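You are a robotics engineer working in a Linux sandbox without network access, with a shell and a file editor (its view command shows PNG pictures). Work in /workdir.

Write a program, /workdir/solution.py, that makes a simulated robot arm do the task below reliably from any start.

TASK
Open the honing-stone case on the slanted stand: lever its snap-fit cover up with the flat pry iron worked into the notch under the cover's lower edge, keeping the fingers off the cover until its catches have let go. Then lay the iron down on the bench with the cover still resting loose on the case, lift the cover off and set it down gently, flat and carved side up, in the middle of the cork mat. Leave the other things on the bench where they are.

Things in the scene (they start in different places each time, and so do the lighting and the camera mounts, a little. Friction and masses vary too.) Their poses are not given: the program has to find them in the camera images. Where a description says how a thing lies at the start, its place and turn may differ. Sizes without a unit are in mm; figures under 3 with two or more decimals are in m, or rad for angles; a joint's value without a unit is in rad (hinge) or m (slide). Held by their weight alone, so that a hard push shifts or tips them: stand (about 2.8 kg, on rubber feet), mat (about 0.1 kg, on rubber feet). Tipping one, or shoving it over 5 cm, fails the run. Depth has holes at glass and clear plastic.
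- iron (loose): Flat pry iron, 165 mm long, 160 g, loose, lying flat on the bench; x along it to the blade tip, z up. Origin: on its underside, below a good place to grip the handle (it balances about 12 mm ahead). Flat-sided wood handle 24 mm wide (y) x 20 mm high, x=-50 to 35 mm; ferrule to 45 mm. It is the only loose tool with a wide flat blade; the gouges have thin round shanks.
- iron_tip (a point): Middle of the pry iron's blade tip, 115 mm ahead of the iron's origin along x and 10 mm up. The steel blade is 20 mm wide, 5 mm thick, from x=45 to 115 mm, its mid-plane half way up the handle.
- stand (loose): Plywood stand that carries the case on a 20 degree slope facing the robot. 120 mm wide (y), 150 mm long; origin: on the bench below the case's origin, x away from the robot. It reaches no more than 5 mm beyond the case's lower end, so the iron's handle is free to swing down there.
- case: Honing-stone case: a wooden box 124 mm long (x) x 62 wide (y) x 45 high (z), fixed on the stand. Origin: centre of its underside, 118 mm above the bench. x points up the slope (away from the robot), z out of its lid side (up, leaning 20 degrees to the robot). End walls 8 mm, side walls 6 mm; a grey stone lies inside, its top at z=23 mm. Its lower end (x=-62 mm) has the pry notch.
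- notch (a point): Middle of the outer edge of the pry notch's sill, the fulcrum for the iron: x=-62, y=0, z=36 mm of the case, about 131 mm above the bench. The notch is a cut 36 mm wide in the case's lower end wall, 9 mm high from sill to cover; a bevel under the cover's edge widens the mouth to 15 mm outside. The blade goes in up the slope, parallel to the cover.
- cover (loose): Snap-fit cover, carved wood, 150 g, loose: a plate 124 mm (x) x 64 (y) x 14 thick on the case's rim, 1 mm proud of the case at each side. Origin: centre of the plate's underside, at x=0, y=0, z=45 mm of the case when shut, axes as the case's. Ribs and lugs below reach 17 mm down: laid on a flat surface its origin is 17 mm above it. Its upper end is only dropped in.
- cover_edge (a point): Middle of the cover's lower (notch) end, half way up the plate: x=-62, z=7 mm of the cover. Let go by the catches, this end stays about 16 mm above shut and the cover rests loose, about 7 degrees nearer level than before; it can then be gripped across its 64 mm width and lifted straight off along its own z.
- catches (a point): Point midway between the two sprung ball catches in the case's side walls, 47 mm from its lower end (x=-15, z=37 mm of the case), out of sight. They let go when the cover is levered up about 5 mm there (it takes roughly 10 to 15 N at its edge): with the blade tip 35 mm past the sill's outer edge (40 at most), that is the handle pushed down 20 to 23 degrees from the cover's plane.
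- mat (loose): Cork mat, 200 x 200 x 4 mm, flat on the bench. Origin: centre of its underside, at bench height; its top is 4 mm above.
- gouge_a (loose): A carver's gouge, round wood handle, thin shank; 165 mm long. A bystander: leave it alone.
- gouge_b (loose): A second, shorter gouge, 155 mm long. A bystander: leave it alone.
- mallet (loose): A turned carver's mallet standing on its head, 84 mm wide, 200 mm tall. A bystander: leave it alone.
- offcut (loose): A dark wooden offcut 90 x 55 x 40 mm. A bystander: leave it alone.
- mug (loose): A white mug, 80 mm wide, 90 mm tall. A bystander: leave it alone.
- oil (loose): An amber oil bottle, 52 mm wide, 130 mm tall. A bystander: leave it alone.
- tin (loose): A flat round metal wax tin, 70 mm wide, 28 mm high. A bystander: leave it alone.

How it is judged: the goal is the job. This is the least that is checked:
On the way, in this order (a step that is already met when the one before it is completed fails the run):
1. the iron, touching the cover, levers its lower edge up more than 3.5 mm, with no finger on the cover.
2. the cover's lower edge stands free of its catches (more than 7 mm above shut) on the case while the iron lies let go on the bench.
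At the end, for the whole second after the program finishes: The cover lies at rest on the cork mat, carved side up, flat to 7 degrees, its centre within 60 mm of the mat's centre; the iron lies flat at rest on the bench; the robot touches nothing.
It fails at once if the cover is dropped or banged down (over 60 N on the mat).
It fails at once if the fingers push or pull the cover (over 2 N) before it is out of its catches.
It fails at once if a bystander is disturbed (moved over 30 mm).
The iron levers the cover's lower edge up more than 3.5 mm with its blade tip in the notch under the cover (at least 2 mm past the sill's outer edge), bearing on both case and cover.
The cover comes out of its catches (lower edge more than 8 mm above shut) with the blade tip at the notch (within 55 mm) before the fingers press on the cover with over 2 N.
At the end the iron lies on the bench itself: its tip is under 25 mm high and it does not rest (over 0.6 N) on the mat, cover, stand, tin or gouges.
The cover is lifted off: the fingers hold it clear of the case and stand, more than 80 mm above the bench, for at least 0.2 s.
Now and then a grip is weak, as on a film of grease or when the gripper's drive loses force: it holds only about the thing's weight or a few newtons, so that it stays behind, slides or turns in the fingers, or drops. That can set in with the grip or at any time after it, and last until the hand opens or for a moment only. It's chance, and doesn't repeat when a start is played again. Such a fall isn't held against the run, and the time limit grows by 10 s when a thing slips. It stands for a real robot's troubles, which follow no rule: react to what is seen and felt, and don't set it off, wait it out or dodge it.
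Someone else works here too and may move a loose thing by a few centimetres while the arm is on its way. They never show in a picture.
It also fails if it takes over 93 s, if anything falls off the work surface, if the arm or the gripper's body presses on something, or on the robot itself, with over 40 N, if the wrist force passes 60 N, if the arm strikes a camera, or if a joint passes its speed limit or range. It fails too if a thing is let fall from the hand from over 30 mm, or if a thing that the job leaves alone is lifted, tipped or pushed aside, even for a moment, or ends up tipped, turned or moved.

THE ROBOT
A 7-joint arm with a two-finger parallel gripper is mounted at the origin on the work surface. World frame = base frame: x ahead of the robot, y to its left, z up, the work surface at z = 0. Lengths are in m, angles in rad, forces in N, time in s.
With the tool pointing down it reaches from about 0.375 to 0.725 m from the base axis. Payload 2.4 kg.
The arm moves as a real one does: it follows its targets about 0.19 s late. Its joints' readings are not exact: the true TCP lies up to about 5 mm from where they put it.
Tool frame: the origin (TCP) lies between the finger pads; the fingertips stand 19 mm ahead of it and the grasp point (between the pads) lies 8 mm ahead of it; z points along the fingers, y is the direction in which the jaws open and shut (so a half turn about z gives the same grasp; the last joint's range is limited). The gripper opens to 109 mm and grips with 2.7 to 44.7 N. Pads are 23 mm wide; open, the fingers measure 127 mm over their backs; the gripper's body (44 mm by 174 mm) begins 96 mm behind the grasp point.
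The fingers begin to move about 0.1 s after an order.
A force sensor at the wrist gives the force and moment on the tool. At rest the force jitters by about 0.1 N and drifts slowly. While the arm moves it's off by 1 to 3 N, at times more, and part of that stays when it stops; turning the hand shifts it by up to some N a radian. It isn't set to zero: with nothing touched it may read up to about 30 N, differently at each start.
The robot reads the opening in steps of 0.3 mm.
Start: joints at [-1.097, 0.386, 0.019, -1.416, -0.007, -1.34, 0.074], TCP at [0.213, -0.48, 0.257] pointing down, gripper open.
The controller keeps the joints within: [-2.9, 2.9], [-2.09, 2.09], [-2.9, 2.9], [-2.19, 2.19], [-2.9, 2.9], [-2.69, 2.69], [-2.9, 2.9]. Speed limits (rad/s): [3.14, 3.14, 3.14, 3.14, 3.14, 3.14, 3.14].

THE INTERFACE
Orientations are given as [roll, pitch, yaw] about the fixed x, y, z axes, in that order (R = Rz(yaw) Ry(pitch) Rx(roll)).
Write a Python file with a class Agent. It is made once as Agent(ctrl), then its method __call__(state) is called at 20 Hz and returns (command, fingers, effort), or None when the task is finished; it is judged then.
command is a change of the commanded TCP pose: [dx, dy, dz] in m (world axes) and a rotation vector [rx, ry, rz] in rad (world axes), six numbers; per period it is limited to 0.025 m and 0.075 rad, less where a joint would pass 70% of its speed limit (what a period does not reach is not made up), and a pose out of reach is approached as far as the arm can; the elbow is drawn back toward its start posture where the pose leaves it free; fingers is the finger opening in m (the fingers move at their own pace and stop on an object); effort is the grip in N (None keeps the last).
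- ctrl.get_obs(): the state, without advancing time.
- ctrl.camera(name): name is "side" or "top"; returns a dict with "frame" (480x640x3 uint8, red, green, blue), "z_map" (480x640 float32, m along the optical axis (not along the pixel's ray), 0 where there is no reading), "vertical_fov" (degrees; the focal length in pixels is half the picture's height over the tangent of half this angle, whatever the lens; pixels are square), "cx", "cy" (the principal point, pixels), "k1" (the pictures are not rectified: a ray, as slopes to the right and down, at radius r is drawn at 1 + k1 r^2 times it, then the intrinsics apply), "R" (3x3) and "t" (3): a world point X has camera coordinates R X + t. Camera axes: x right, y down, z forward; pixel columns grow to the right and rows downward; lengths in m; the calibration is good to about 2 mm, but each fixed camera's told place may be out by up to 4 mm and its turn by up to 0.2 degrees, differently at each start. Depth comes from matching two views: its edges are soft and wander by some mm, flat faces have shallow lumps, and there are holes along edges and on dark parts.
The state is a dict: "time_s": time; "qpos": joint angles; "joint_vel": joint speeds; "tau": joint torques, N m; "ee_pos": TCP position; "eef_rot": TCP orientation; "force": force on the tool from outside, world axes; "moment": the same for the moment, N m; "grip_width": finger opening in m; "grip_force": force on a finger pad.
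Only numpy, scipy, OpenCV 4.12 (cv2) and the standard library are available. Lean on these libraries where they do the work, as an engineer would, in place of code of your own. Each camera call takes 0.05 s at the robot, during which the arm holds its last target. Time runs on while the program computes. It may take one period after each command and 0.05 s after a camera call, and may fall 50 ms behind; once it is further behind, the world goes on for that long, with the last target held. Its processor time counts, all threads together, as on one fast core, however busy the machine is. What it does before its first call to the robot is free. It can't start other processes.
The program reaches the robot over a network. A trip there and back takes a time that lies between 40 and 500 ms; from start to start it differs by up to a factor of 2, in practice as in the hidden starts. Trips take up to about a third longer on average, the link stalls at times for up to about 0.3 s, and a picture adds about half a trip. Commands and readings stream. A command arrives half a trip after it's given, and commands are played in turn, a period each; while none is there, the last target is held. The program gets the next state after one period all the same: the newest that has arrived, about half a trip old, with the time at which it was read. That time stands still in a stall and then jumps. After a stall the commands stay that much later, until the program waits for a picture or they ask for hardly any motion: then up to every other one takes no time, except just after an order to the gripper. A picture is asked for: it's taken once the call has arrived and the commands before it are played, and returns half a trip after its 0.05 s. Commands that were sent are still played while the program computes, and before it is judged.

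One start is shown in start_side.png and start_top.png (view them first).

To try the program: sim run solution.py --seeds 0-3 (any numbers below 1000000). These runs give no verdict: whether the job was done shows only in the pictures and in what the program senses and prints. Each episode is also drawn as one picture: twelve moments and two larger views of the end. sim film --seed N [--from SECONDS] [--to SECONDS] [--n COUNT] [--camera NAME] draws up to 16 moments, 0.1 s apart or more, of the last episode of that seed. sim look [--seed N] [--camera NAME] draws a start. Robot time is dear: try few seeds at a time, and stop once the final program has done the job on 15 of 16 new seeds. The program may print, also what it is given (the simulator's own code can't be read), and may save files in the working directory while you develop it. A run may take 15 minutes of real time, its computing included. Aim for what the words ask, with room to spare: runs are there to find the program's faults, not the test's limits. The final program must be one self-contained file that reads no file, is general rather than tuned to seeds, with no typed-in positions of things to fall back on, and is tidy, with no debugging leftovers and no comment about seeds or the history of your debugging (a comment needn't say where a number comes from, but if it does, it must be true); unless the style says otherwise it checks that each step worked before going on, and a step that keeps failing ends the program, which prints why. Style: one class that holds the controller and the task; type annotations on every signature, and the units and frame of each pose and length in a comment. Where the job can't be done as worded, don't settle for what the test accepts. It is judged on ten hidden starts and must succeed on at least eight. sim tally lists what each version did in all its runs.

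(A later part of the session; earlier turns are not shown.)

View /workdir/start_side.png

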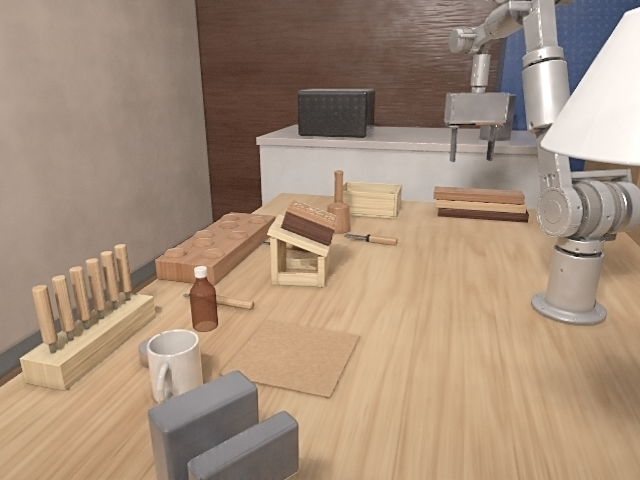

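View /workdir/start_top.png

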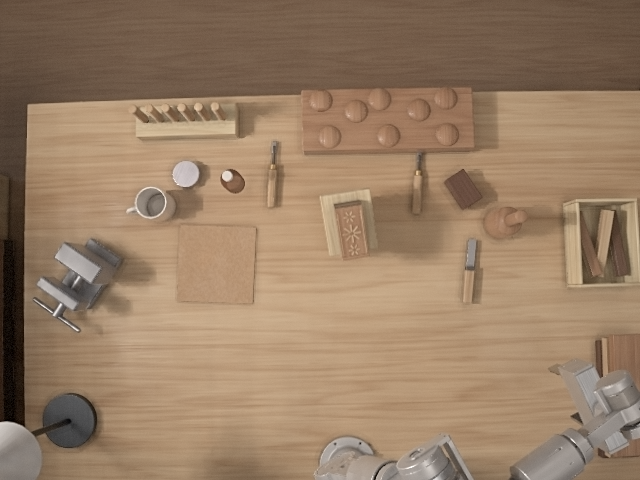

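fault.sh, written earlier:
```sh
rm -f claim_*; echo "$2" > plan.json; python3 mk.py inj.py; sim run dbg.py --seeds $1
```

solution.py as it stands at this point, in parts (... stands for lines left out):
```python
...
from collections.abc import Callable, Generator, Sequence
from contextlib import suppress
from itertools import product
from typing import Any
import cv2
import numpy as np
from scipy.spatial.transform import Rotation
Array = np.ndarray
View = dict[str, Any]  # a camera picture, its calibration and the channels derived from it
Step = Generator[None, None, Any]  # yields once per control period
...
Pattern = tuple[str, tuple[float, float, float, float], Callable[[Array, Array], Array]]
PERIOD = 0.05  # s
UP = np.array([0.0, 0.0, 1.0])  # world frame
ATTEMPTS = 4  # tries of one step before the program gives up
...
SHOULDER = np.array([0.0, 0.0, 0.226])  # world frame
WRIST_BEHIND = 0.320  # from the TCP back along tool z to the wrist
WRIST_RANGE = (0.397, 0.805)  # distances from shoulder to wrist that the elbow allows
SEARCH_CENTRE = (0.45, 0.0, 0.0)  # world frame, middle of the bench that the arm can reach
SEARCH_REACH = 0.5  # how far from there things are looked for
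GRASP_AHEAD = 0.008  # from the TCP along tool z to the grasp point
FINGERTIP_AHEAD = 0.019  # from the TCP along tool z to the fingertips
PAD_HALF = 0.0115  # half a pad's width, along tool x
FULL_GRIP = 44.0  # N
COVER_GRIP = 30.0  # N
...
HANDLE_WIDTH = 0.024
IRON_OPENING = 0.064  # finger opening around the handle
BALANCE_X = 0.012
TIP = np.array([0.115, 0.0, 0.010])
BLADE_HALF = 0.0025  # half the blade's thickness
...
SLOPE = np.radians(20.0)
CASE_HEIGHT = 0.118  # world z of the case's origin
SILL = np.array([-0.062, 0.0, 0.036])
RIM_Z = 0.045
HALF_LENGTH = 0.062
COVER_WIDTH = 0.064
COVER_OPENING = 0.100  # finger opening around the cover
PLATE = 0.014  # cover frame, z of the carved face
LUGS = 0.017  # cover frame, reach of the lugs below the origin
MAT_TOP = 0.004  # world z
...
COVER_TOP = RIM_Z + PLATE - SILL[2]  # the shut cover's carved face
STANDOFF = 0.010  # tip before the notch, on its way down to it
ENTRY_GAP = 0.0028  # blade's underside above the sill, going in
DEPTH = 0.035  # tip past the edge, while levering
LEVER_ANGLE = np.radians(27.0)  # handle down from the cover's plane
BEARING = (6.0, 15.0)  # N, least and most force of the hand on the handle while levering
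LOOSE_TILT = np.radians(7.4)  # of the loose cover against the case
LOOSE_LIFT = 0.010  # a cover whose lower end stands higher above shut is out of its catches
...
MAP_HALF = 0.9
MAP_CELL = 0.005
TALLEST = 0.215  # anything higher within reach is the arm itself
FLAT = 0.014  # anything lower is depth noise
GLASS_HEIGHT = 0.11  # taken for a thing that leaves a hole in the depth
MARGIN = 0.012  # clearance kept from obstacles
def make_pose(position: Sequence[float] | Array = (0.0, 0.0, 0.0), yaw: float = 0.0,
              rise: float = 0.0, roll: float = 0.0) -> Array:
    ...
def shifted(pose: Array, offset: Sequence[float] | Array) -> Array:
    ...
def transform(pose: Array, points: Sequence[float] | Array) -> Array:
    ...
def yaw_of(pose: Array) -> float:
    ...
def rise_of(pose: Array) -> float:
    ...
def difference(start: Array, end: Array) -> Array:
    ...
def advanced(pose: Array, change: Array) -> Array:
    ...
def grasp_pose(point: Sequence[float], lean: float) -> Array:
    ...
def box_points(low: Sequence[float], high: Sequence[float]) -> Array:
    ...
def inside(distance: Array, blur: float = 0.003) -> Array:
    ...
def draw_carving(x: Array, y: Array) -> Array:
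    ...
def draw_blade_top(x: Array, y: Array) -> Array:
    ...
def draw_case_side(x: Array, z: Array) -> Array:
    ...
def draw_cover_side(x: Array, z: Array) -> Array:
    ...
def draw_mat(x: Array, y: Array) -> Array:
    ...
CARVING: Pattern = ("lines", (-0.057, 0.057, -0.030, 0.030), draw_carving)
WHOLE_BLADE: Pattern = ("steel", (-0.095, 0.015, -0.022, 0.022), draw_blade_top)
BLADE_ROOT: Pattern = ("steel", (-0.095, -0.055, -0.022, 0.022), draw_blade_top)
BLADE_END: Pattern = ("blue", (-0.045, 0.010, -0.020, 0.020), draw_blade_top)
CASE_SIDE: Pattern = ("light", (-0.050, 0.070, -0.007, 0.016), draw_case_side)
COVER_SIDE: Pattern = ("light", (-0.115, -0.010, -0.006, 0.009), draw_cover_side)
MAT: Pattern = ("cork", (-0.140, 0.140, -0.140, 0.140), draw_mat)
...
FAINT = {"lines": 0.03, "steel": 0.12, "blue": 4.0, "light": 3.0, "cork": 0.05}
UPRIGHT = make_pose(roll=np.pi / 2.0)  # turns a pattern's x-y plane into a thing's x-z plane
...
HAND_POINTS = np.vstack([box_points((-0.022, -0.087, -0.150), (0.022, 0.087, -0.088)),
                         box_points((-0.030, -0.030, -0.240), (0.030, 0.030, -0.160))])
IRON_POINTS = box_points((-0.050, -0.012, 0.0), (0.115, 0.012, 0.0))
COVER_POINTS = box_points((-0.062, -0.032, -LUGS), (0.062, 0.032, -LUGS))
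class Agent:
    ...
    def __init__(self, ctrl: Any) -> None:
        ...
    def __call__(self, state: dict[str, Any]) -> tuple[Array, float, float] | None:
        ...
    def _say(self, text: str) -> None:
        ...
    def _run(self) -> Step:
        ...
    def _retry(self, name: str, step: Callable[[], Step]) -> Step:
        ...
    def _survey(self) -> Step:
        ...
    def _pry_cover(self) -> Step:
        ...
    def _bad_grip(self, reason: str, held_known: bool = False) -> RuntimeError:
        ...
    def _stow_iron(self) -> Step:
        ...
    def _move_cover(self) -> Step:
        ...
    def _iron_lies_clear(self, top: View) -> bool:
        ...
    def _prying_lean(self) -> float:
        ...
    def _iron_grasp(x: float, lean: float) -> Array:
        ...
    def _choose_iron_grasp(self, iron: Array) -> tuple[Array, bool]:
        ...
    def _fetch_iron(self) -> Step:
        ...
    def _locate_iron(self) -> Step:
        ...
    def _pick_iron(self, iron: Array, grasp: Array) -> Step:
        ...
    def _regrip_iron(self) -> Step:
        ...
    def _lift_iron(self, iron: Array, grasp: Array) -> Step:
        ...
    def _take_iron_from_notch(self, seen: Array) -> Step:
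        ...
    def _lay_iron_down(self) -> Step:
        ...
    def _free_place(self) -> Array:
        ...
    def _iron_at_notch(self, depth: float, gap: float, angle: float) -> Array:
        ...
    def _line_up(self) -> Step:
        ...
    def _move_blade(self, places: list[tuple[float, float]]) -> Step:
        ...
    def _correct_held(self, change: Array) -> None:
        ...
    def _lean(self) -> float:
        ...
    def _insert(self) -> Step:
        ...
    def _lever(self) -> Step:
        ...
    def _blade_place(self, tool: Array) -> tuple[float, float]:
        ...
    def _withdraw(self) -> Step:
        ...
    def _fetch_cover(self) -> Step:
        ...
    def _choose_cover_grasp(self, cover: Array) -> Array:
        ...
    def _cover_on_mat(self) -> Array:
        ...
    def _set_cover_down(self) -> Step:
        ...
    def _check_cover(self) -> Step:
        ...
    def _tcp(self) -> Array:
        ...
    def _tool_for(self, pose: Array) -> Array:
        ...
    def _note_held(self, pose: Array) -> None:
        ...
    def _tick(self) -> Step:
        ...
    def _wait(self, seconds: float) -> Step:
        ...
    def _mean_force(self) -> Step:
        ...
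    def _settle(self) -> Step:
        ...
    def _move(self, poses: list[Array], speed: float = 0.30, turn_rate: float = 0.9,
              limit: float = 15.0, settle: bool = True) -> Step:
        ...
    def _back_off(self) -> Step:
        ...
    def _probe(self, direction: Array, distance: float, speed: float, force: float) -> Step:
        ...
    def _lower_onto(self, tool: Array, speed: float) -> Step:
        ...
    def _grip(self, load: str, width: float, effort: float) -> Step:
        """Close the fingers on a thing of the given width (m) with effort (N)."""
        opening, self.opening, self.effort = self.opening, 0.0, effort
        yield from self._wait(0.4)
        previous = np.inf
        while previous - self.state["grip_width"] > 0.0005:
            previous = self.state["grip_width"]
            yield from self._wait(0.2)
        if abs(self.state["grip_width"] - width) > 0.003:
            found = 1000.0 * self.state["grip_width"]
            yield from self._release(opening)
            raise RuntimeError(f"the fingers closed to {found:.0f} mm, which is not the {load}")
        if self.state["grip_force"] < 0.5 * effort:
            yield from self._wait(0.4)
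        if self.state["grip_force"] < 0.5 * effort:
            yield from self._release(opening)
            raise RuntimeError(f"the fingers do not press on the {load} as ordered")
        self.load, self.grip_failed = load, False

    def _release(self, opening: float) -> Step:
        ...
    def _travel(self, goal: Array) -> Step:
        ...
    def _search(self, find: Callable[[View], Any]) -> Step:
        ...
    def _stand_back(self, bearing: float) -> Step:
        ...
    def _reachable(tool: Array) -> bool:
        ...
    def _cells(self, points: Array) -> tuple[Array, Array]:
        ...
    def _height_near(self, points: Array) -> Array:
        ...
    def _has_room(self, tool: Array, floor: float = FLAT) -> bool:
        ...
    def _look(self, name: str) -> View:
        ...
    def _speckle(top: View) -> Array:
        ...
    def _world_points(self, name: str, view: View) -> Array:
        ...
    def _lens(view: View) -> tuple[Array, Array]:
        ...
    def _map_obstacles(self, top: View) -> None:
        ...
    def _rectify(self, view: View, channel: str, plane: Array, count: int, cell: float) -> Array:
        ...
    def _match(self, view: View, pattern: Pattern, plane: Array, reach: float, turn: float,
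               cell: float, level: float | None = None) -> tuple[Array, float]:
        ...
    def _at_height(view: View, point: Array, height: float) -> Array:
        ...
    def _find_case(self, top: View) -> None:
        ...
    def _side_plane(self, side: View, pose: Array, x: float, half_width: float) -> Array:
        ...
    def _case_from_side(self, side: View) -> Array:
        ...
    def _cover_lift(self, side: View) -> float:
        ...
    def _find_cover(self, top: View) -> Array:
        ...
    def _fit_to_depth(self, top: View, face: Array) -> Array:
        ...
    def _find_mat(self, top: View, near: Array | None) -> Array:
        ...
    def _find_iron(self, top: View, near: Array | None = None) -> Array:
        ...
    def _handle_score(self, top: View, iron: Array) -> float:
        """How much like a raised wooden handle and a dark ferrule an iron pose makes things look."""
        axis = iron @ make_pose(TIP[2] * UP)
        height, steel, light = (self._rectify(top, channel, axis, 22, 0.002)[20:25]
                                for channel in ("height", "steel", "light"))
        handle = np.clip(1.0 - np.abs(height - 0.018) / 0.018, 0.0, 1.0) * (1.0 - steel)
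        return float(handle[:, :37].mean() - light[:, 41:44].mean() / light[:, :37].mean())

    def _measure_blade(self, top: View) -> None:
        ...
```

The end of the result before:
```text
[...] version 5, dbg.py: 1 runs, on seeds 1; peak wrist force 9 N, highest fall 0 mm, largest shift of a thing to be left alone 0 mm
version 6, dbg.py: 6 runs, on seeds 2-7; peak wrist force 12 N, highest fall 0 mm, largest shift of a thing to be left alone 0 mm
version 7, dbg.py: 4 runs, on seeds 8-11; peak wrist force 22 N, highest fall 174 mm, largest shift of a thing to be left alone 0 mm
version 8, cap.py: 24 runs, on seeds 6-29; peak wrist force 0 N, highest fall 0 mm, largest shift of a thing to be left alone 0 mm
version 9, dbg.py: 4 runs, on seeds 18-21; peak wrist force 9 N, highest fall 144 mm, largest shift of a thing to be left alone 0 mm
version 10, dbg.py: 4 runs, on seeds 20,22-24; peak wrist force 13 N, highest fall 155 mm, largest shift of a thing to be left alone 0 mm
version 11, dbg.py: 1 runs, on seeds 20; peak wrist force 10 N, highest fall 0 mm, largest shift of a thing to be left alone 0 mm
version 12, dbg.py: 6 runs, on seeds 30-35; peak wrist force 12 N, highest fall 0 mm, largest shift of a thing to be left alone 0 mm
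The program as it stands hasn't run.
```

```bash
cd /workdir && python3 - <<'E'
s=open('solution.py').read()
s=s.replace('"""How much like a raised wooden handle and a dark ferrule an iron pose makes things look."""','"""How well an iron pose fits a raised wooden handle and a dark ferrule in the picture."""')
open('solution.py','w').write(s)
E
awk 'length>100{print FILENAME": "FNR": "length}' solution.py; bash fault.sh 36-36 '[["weak",["_line_up","_move_blade"],0,99]]'
```

```text
seed 36: ran (71.43 s, 0.33 s of it while the program computed)
  peaks (forces smoothed over 0.04 s; joint_speed as a share of its limit): {'wrist_N': 11.48, 'joint_speed': 0.66}
  printed:
      0.0 s  surveying the bench
      0.0 s  prying the cover loose
    FAULT ['weak', ['_line_up', '_move_blade'], 0, 99]
     17.1 s  setback: the iron gave way when it touched the cover
     17.4 s  prying the cover loose
     46.1 s  laying the iron down
     54.0 s  moving the cover to the mat
     69.8 s  the cover lies 2 mm from the middle of the mat
     69.8 s  done
    log 174282
seed 36 drawn, picture: /workdir/pics/film_60_36.png
1 run
```

View /workdir/pics/film_60_36.png

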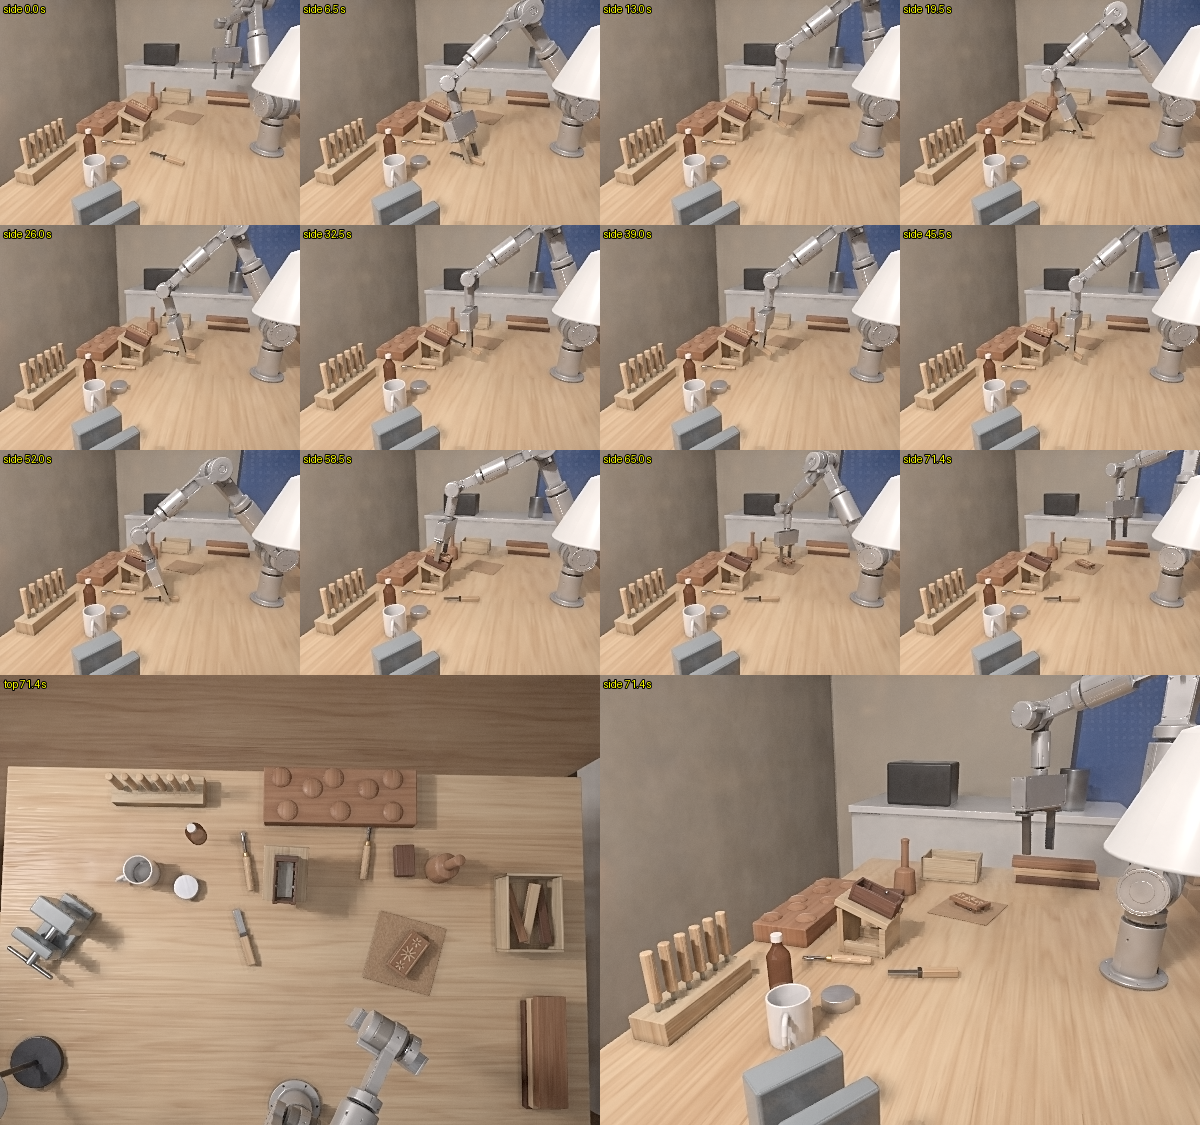

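```bash
cd /workdir && sim run solution.py --seeds 100-103
```

```text
seed 100: ran (53.53 s, 0.27 s of it while the program computed)
  peaks (forces smoothed over 0.04 s; joint_speed as a share of its limit): {'wrist_N': 9.3, 'joint_speed': 0.4}
  printed:
      0.0 s  surveying the bench
      0.0 s  prying the cover loose
     29.7 s  laying the iron down
     36.8 s  moving the cover to the mat
     52.0 s  the cover lies 1 mm from the middle of the mat
     52.0 s  done
seed 101: ran (63.2 s, 0.29 s of it while the program computed)
  peaks (forces smoothed over 0.04 s; joint_speed as a share of its limit): {'wrist_N': 9.98, 'joint_speed': 0.35}
  printed:
      0.0 s  surveying the bench
      0.0 s  prying the cover loose
     30.0 s  laying the iron down
     37.6 s  moving the cover to the mat
     43.7 s  setback: the fingers do not press on the cover as ordered
     44.1 s  moving the cover to the mat
     61.6 s  the cover lies 2 mm from the middle of the mat
     61.6 s  done
seed 102: ran (57.5 s, 0.2 s of it while the program computed)
  peaks (forces smoothed over 0.04 s; joint_speed as a share of its limit): {'wrist_N': 10.08, 'joint_speed': 0.3}; upsets: ['iron was moved 26 mm at 2.5 s']
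  printed:
      0.0 s  surveying the bench
      0.0 s  prying the cover loose
     31.8 s  laying the iron down
     40.0 s  moving the cover to the mat
     55.9 s  the cover lies 4 mm from the middle of the mat
     55.9 s  done
seed 103: ran (57.93 s, 0.26 s of it while the program computed)
  peaks (forces smoothed over 0.04 s; joint_speed as a share of its limit): {'wrist_N': 9.99, 'joint_speed': 0.38}; upsets: ['iron was moved 18 mm at 3.0 s']
  printed:
      0.0 s  surveying the bench
      0.0 s  prying the cover loose
     32.3 s  laying the iron down
     39.8 s  moving the cover to the mat
     56.3 s  the cover lies 2 mm from the middle of the mat
     56.3 s  done
seed 100 drawn, picture: /workdir/pics/film_64_100.png
seed 101 drawn, picture: /workdir/pics/film_64_101.png
seed 102 drawn, picture: /workdir/pics/film_64_102.png
seed 103 drawn, picture: /workdir/pics/film_64_103.png
4 run
```

```bash
cd /workdir && cat mk.py; ls -t logs | head -30; python3 - <<'E'
import cv2, numpy as np
ims=[cv2.imread(f'/workdir/pics/film_64_{s}.png')[675:] for s in (100,101,102,103)]
cv2.imwrite('/workdir/pics/ends.png',np.vstack(ims))
E
```

View /workdir/pics/ends.png

```text
import sys
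extra=open(sys.argv[1]).read() if len(sys.argv)>1 else ''
open('dbg.py','w').write(open('solution.py').read()+'''
import pickle,time,os
_B=Agent
_names={id(v):k for k,v in list(globals().items()) if isinstance(v,tuple)}
class Agent(_B):
    def __init__(s,c):
        super().__init__(c); s.L=[];s.V=[];s.M=[];s.T=[]
    def _look(s,n):
        v=super()._look(n); v['id']=len(s.V)
        s.V.append((s.state,n,{k:v[k] for k in('frame','z_map','vertical_fov','cx','cy','k1','R','t')})); return v
    def _match(s,v,p,*a,**k):
        r=super()._match(v,p,*a,**k); s.M.append((s.state['time_s'],v['id'],_names[id(p)],a[0],r[0],r[1],p[1])); return r
    def _say(s,t):
        s.T.append((s.state['time_s'],t)); super()._say(t)
    def __call__(s,st):
        r=super().__call__(st)
        g=s.task;n=[];loc={}
        while g is not None and getattr(g,'gi_frame',None) is not None:
            n.append(g.gi_code.co_name)
            if n[-1] in('_lever','_insert'): loc={k:v for k,v in g.gi_frame.f_locals.items() if k in('angle','gap','depth','bearing','along','normal')}
            g=g.gi_yieldfrom
        s.L.append((st,s.target.copy(),n,loc,s.held.copy(),s.arm_offset.copy(),s.side_offset.copy(),s.case.copy()))
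        if r is None:
            k='%d'%(abs(s.V[0][2]['t'][0])*1e7); print('log',k)
            pickle.dump((s.L,s.V,s.M,s.T),open('/workdir/logs/%s.pkl'%k,'wb'))
        return r
'''+extra)
174282.pkl
282484.pkl
25113.pkl
120979.pkl
270009.pkl
246292.pkl
138758.pkl
69137.pkl
221853.pkl
315162.pkl
6662.pkl
143256.pkl
104969.pkl
26074.pkl
257773.pkl
300585.pkl
136324.pkl
172042.pkl
0.012_0.588.pkl
-0.006_0.594.pkl
0.015_0.580.pkl
0.016_0.595.pkl
0.018_0.571.pkl
0.030_0.589.pkl
```

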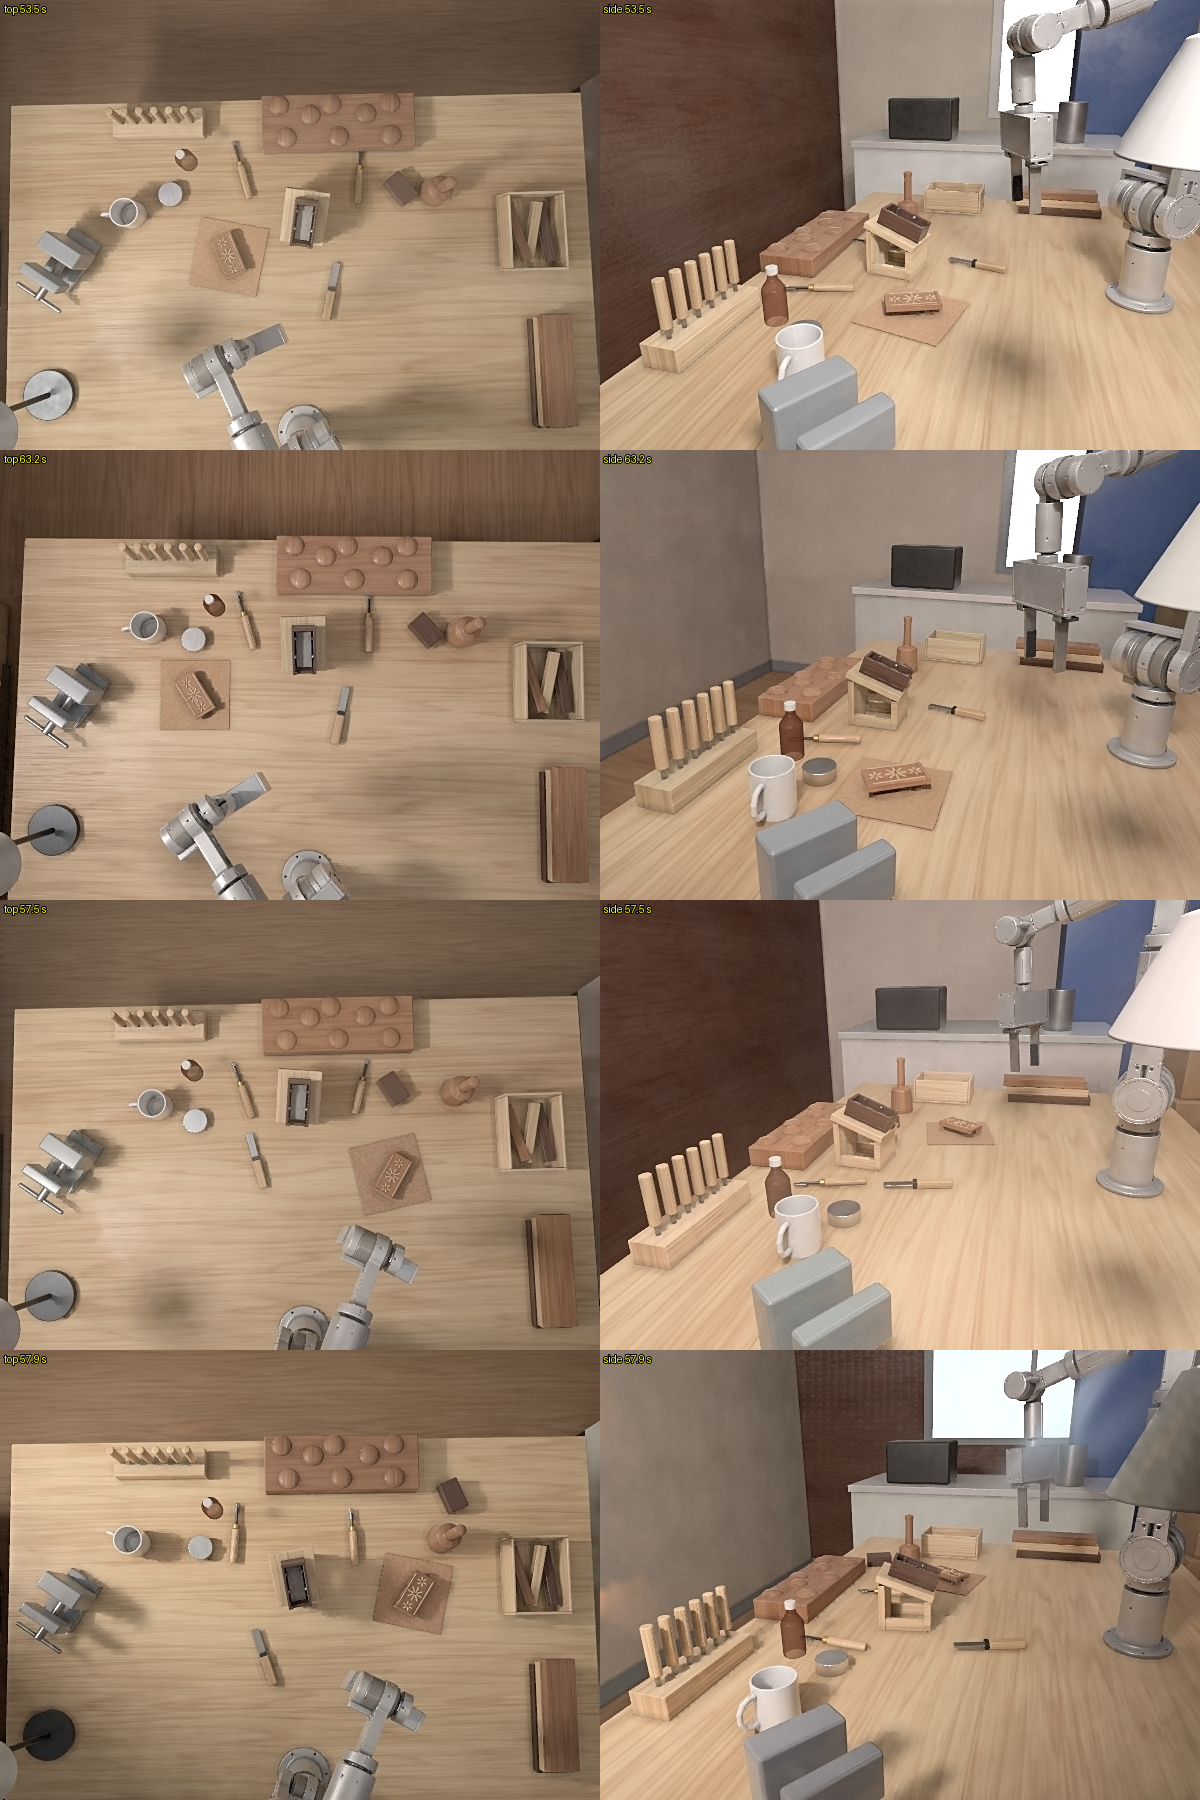

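```bash
cd /workdir && python3 - <<'E'
import pickle,glob,os,numpy as np
for f in sorted(glob.glob('logs/*.pkl'),key=os.path.getmtime)[-18:]:
    L=pickle.load(open(f,'rb'))[0]
    segs=[];cur=[]
    for e in L:
        if '_grip' in e[2] and '_release' not in e[2]: cur.append(e[0])
        elif cur: segs.append(cur);cur=[]
    for s in segs:
        t=np.array([x['time_s'] for x in s]);g=np.array([x['grip_force'] for x in s]);w=np.array([x['grip_width'] for x in s])
        tw=t[np.argmax(w<w[-1]+0.0006)]
        th=t[np.argmax(g>(22 if w[-1]<.04 else 15))] if g.max()>15 else np.nan
        print(os.path.basename(f),'w %.0f'%(w[-1]*1e3),'F %.0f'%g[-1],'force after width %.2f'%(th-tw),'check after width %.2f'%(t[-1]-tw))
E
```

```text
172042.pkl w 24 F 44 force after width 0.05 check after width 0.25
172042.pkl w 64 F 30 force after width 0.00 check after width 0.16
172042.pkl w 64 F 30 force after width 0.00 check after width 0.29
136324.pkl w 24 F 44 force after width 0.00 check after width 0.34
136324.pkl w 24 F 44 force after width 0.00 check after width 0.25
136324.pkl w 64 F 30 force after width 0.00 check after width 0.35
300585.pkl w 24 F 44 force after width 0.05 check after width 0.30
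300585.pkl w 24 F 44 force after width 0.00 check after width 0.19
300585.pkl w 24 F 44 force after width 0.06 check after width 0.39
300585.pkl w 64 F 30 force after width 0.00 check after width 0.34
257773.pkl w 24 F 44 force after width 0.00 check after width 0.31
257773.pkl w 25 F 41 force after width 0.00 check after width 0.25
257773.pkl w 64 F 30 force after width 0.00 check after width 0.25
26074.pkl w 24 F 44 force after width 0.00 check after width 0.27
26074.pkl w 64 F 30 force after width 0.00 check after width 0.30
104969.pkl w 24 F 44 force after width 0.00 check after width 0.15
104969.pkl w 64 F 30 force after width 0.00 check after width 0.28
104969.pkl w 64 F 30 force after width 0.00 check after width 0.25
143256.pkl w 24 F 44 force after width 0.00 check after width 0.30
143256.pkl w 24 F 19 force after width 0.00 check after width 0.30
143256.pkl w 64 F 30 force after width 0.00 check after width 0.25
6662.pkl w 24 F 44 force after width 0.00 check after width 0.25
6662.pkl w 64 F 30 force after width 0.00 check after width 0.40
315162.pkl w 24 F 44 force after width 0.00 check after width 0.30
315162.pkl w 64 F 30 force after width 0.00 check after width 0.20
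221853.pkl w 24 F 24 force after width 0.00 check after width 0.29
221853.pkl w 24 F 44 force after width 0.00 check after width 0.31
221853.pkl w 64 F 30 force after width 0.00 check after width 0.40
69137.pkl w 24 F 44 force after width 0.00 check after width 0.25
69137.pkl w 24 F 44 force after width 0.00 check after width 0.35
69137.pkl w 64 F 9 force after width 0.00 check after width 0.75
69137.pkl w 64 F 30 force after width 0.00 check after width 0.25
138758.pkl w 24 F 44 force after width 0.00 check after width 0.30
138758.pkl w 64 F 30 force after width 0.00 check after width 0.19
246292.pkl w 24 F 44 force after width 0.00 check after width 0.30
246292.pkl w 64 F 30 force after width 0.00 check after width 0.25
270009.pkl w 24 F 44 force after width 0.00 check after width 0.31
270009.pkl w 64 F 30 force after width 0.00 check after width 0.15
120979.pkl w 24 F 44 force after width 0.00 check after width 0.20
120979.pkl w 64 F 30 force after width 0.00 check after width 0.30
25113.pkl w 24 F 44 force after width 0.00 check after width 0.25
25113.pkl w 64 F 30 force after width 0.00 check after width 0.40
282484.pkl w 24 F 44 force after width 0.00 check after width 0.14
282484.pkl w 64 F 30 force after width 0.00 check after width 0.20
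174282.pkl w 24 F 44 force after width 0.06 check after width 0.21
174282.pkl w 24 F 44 force after width 0.00 check after width 0.21
174282.pkl w 64 F 30 force after width 0.00 check after width 0.29
```

```bash
cd /workdir && python3 - <<'E'
import pickle,glob,os,numpy as np
D=[]
for f in sorted(glob.glob('logs/*.pkl'),key=os.path.getmtime):
    L=pickle.load(open(f,'rb'))[0]
    segs=[];cur=[]
    for e in L:
        if '_grip' in e[2] and '_release' not in e[2]: cur.append(e[0])
        elif cur: segs.append(cur);cur=[]
    for s in segs:
        t=np.array([x['time_s'] for x in s]);w=np.array([x['grip_width'] for x in s])
        D.append((t[np.argmax(w<w[0]-0.001)]-t[0], t[np.argmax(w<w[-1]+0.0006)]-t[0]))
D=np.array(D);print(np.round(np.sort(D[:,0]),2));print(np.round(np.sort(D[:,1]),2))
E
```

```text
[0.19 0.19 0.19 0.19 0.2  0.2  0.2  0.2  0.2  0.2  0.2  0.2  0.2  0.2
 0.2  0.2  0.2  0.2  0.21 0.21 0.21 0.21 0.21 0.21 0.21 0.24 0.24 0.25
 0.25 0.25 0.25 0.25 0.25 0.25 0.25 0.26 0.26 0.26 0.26 0.26 0.26 0.26
 0.29 0.3  0.31 0.31 0.34 0.35 0.35 0.35 0.35 0.35 0.36 0.36 0.4  0.4
 0.4  0.4  0.44]
[0.44 0.45 0.45 0.45 0.46 0.49 0.49 0.49 0.49 0.49 0.49 0.5  0.5  0.5
 0.5  0.5  0.5  0.5  0.5  0.5  0.5  0.5  0.5  0.5  0.5  0.5  0.5  0.5
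 0.5  0.51 0.51 0.51 0.51 0.51 0.51 0.51 0.51 0.51 0.54 0.54 0.55 0.55
 0.55 0.57 0.59 0.6  0.6  0.6  0.61 0.61 0.65 0.65 0.65 0.69 0.7  0.7
 0.7  0.7  0.74]
```

```bash
cd /workdir && python3 - <<'E'
s=open('solution.py').read()
a='''        opening, self.opening, self.effort = self.opening, 0.0, effort
        yield from self._wait(0.4)
        previous = np.inf
'''
b='''        opening, self.opening, self.effort = self.opening, 0.0, effort
        moving, until = self.state["grip_width"] - 0.002, self.state["time_s"] + 2.0
        while self.state["grip_width"] > moving and self.state["time_s"] < until:
            yield
        previous = np.inf
'''
assert a in s; s=s.replace(a,b)
a='''        if self.state["grip_force"] < 0.5 * effort:
            yield from self._wait(0.4)
'''
assert a in s; s=s.replace(a,'')
open('solution.py','w').write(s)
E
grep -n -A22 'def _grip' solution.py; md5sum solution.py; sim run solution.py --seeds 104-107
```

```text
741:    def _grip(self, load: str, width: float, effort: float) -> Step:
742-        """Close the fingers on a thing of the given width (m) with effort (N)."""
743-        opening, self.opening, self.effort = self.opening, 0.0, effort
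744-        moving, until = self.state["grip_width"] - 0.002, self.state["time_s"] + 2.0
745-        while self.state["grip_width"] > moving and self.state["time_s"] < until:
746-            yield
747-        previous = np.inf
748-        while previous - self.state["grip_width"] > 0.0005:
749-            previous = self.state["grip_width"]
750-            yield from self._wait(0.2)
751-        if abs(self.state["grip_width"] - width) > 0.003:
752-            found = 1000.0 * self.state["grip_width"]
753-            yield from self._release(opening)
754-            raise RuntimeError(f"the fingers closed to {found:.0f} mm, which is not the {load}")
755-        if self.state["grip_force"] < 0.5 * effort:
756-            yield from self._release(opening)
757-            raise RuntimeError(f"the fingers do not press on the {load} as ordered")
758-        self.load, self.grip_failed = load, False
759-
760-    def _release(self, opening: float) -> Step:
761-        """Open the fingers to opening (m)."""
762-        self.load, self.opening = None, opening
763-        until = self.state["time_s"] + 2.0
93b4ee904845bb874cde3ffbbf3c32b9  solution.py
seed 104: ran (54.43 s, 0.23 s of it while the program computed)
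  peaks (forces smoothed over 0.04 s; joint_speed as a share of its limit): {'wrist_N': 13.98, 'joint_speed': 0.39}
  printed:
      0.0 s  surveying the bench
      0.0 s  prying the cover loose
     29.3 s  laying the iron down
     36.4 s  moving the cover to the mat
     52.7 s  the cover lies 7 mm from the middle of the mat
     52.7 s  done
seed 105: ran (55.38 s, 0.34 s of it while the program computed)
  peaks (forces smoothed over 0.04 s; joint_speed as a share of its limit): {'wrist_N': 11.65, 'joint_speed': 0.47}; upsets: ['iron was moved 29 mm at 3.1 s']
  printed:
      0.0 s  surveying the bench
      0.0 s  prying the cover loose
     30.3 s  laying the iron down
     37.4 s  moving the cover to the mat
     53.8 s  the cover lies 5 mm from the middle of the mat
     53.8 s  done
seed 106: ran (53.63 s, 0.3 s of it while the program computed)
  peaks (forces smoothed over 0.04 s; joint_speed as a share of its limit): {'wrist_N': 10.72, 'joint_speed': 0.36}
  printed:
      0.0 s  surveying the bench
      0.0 s  prying the cover loose
     29.2 s  laying the iron down
     36.0 s  moving the cover to the mat
     52.0 s  the cover lies 5 mm from the middle of the mat
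     52.0 s  done
seed 107: ran (56.7 s, 0.28 s of it while the program computed)
  peaks (forces smoothed over 0.04 s; joint_speed as a share of its limit): {'wrist_N': 15.62, 'joint_speed': 0.58}
  printed:
      0.0 s  surveying the bench
      0.0 s  prying the cover loose
     30.7 s  laying the iron down
     38.9 s  moving the cover to the mat
     55.0 s  the cover lies 4 mm from the middle of the mat
     55.0 s  done
seed 104 drawn, picture: /workdir/pics/film_68_104.png
seed 105 drawn, picture: /workdir/pics/film_68_105.png
seed 106 drawn, picture: /workdir/pics/film_68_106.png
seed 107 drawn, picture: /workdir/pics/film_68_107.png
4 run
```

```bash
cd /workdir && cat > ends.py <<'E'
import cv2, numpy as np, sys, glob, os
ims=[cv2.imread(max(glob.glob(f'/workdir/pics/film_*_{s}.png'),key=os.path.getmtime))[675:] for s in sys.argv[1:]]
cv2.imwrite('/workdir/pics/ends.png',np.vstack(ims))
E
python3 ends.py 104 105 106 107
```

View /workdir/pics/ends.png

```bash
cd /workdir && sim film --seed 107 --from 17 --to 44 --n 16 --camera side
```

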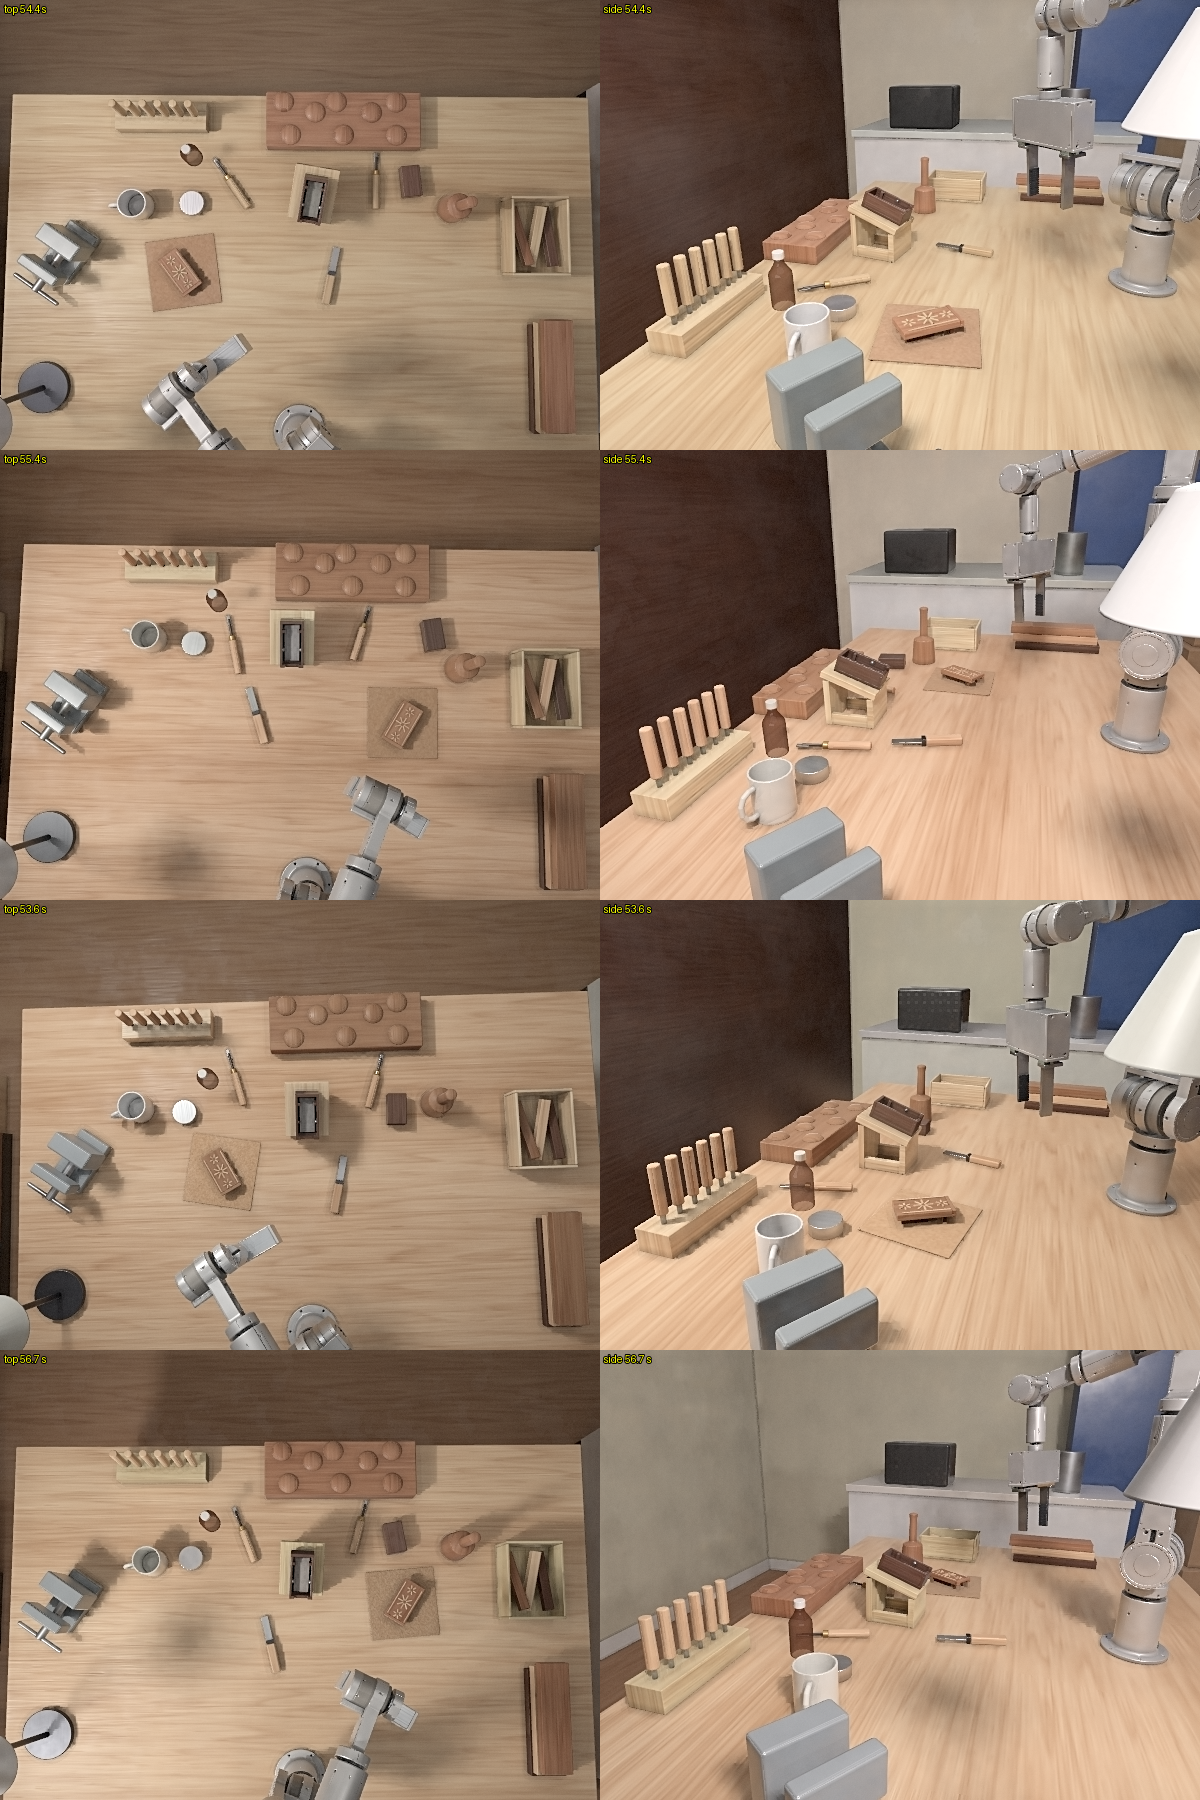

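```text
picture: /workdir/pics/part_2_107.png
```

View /workdir/pics/part_2_107.png

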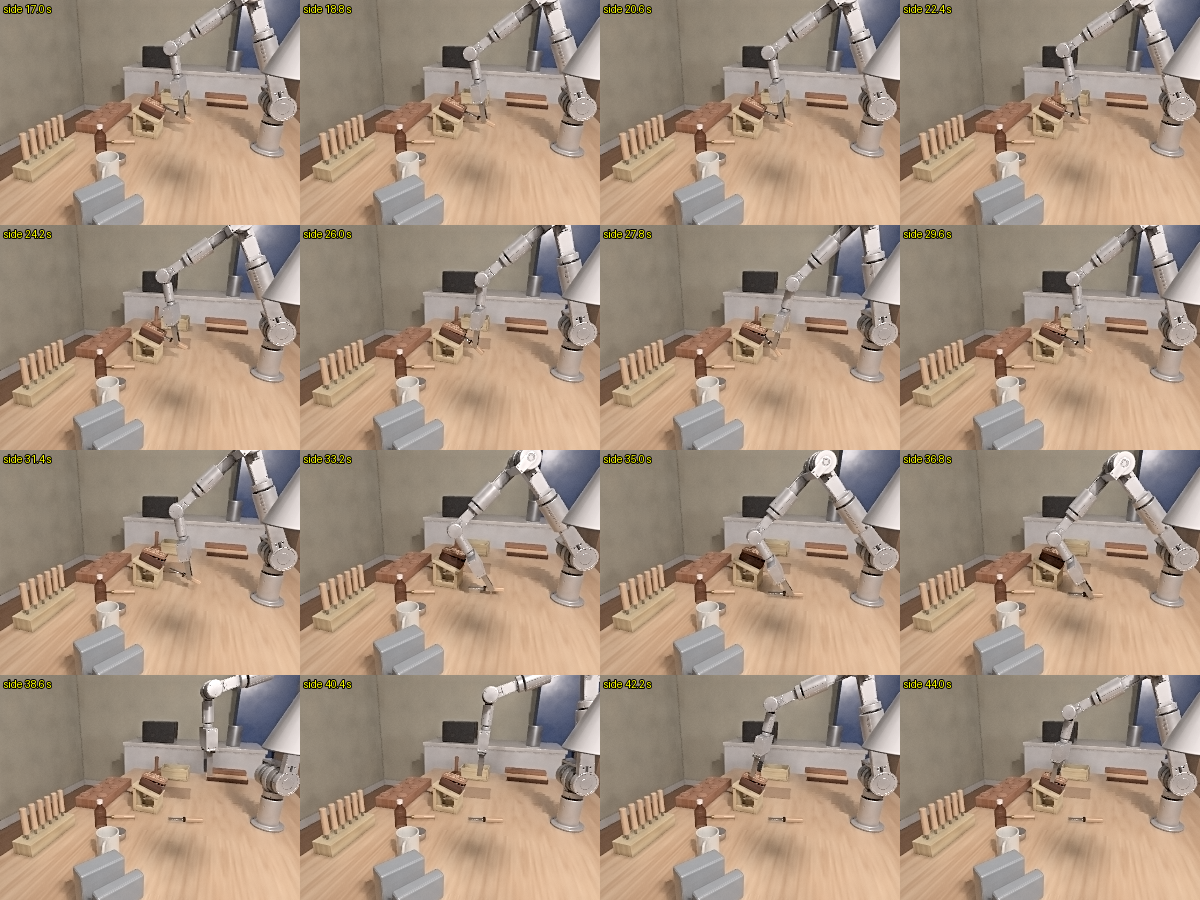

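```bash
cd /workdir && sim run solution.py --seeds 108-111 && python3 ends.py 108 109 110 111
```

View /workdir/pics/ends.png

```text
seed 108: ran (69.93 s, 0.28 s of it while the program computed)
  peaks (forces smoothed over 0.04 s; joint_speed as a share of its limit): {'wrist_N': 10.56, 'joint_speed': 0.65}; upsets: ['iron was moved 27 mm at 2.8 s']
  printed:
      0.0 s  surveying the bench
      0.0 s  prying the cover loose
     16.6 s  setback: the iron gave way when it touched the cover
     17.0 s  prying the cover loose
     44.2 s  laying the iron down
     51.2 s  moving the cover to the mat
     68.1 s  the cover lies 2 mm from the middle of the mat
     68.1 s  done
seed 109: ran (89.44 s, 0.52 s of it while the program computed)
  peaks (forces smoothed over 0.04 s; joint_speed as a share of its limit): {'wrist_N': 15.54, 'joint_speed': 0.34}
  printed:
      0.0 s  surveying the bench
      0.0 s  prying the cover loose
     31.2 s  laying the iron down
     38.6 s  setback: the iron does not lie clear on the bench
     39.1 s  laying the iron down
     54.7 s  setback: the iron does not lie clear on the bench
     55.1 s  laying the iron down
     70.9 s  moving the cover to the mat
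     87.7 s  the cover lies 4 mm from the middle of the mat
     87.7 s  done
seed 110: ran (55.59 s, 0.26 s of it while the program computed)
  peaks (forces smoothed over 0.04 s; joint_speed as a share of its limit): {'wrist_N': 11.83, 'joint_speed': 0.36}
  printed:
      0.0 s  surveying the bench
      0.0 s  prying the cover loose
     27.4 s  setback: the blade does not bear on the sill
     27.8 s  prying the cover loose
     31.0 s  laying the iron down
     39.2 s  moving the cover to the mat
     54.0 s  the cover lies 3 mm from the middle of the mat
     54.0 s  done
seed 111: ran (55.95 s, 0.33 s of it while the program computed)
  peaks (forces smoothed over 0.04 s; joint_speed as a share of its limit): {'wrist_N': 8.72, 'joint_speed': 0.31}
  printed:
      0.0 s  surveying the bench
      0.0 s  prying the cover loose
     30.7 s  laying the iron down
     38.4 s  moving the cover to the mat
     54.3 s  the cover lies 2 mm from the middle of the mat
     54.3 s  done
seed 108 drawn, picture: /workdir/pics/film_72_108.png
seed 109 drawn, picture: /workdir/pics/film_72_109.png
seed 110 drawn, picture: /workdir/pics/film_72_110.png
seed 111 drawn, picture: /workdir/pics/film_72_111.png
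4 run
```

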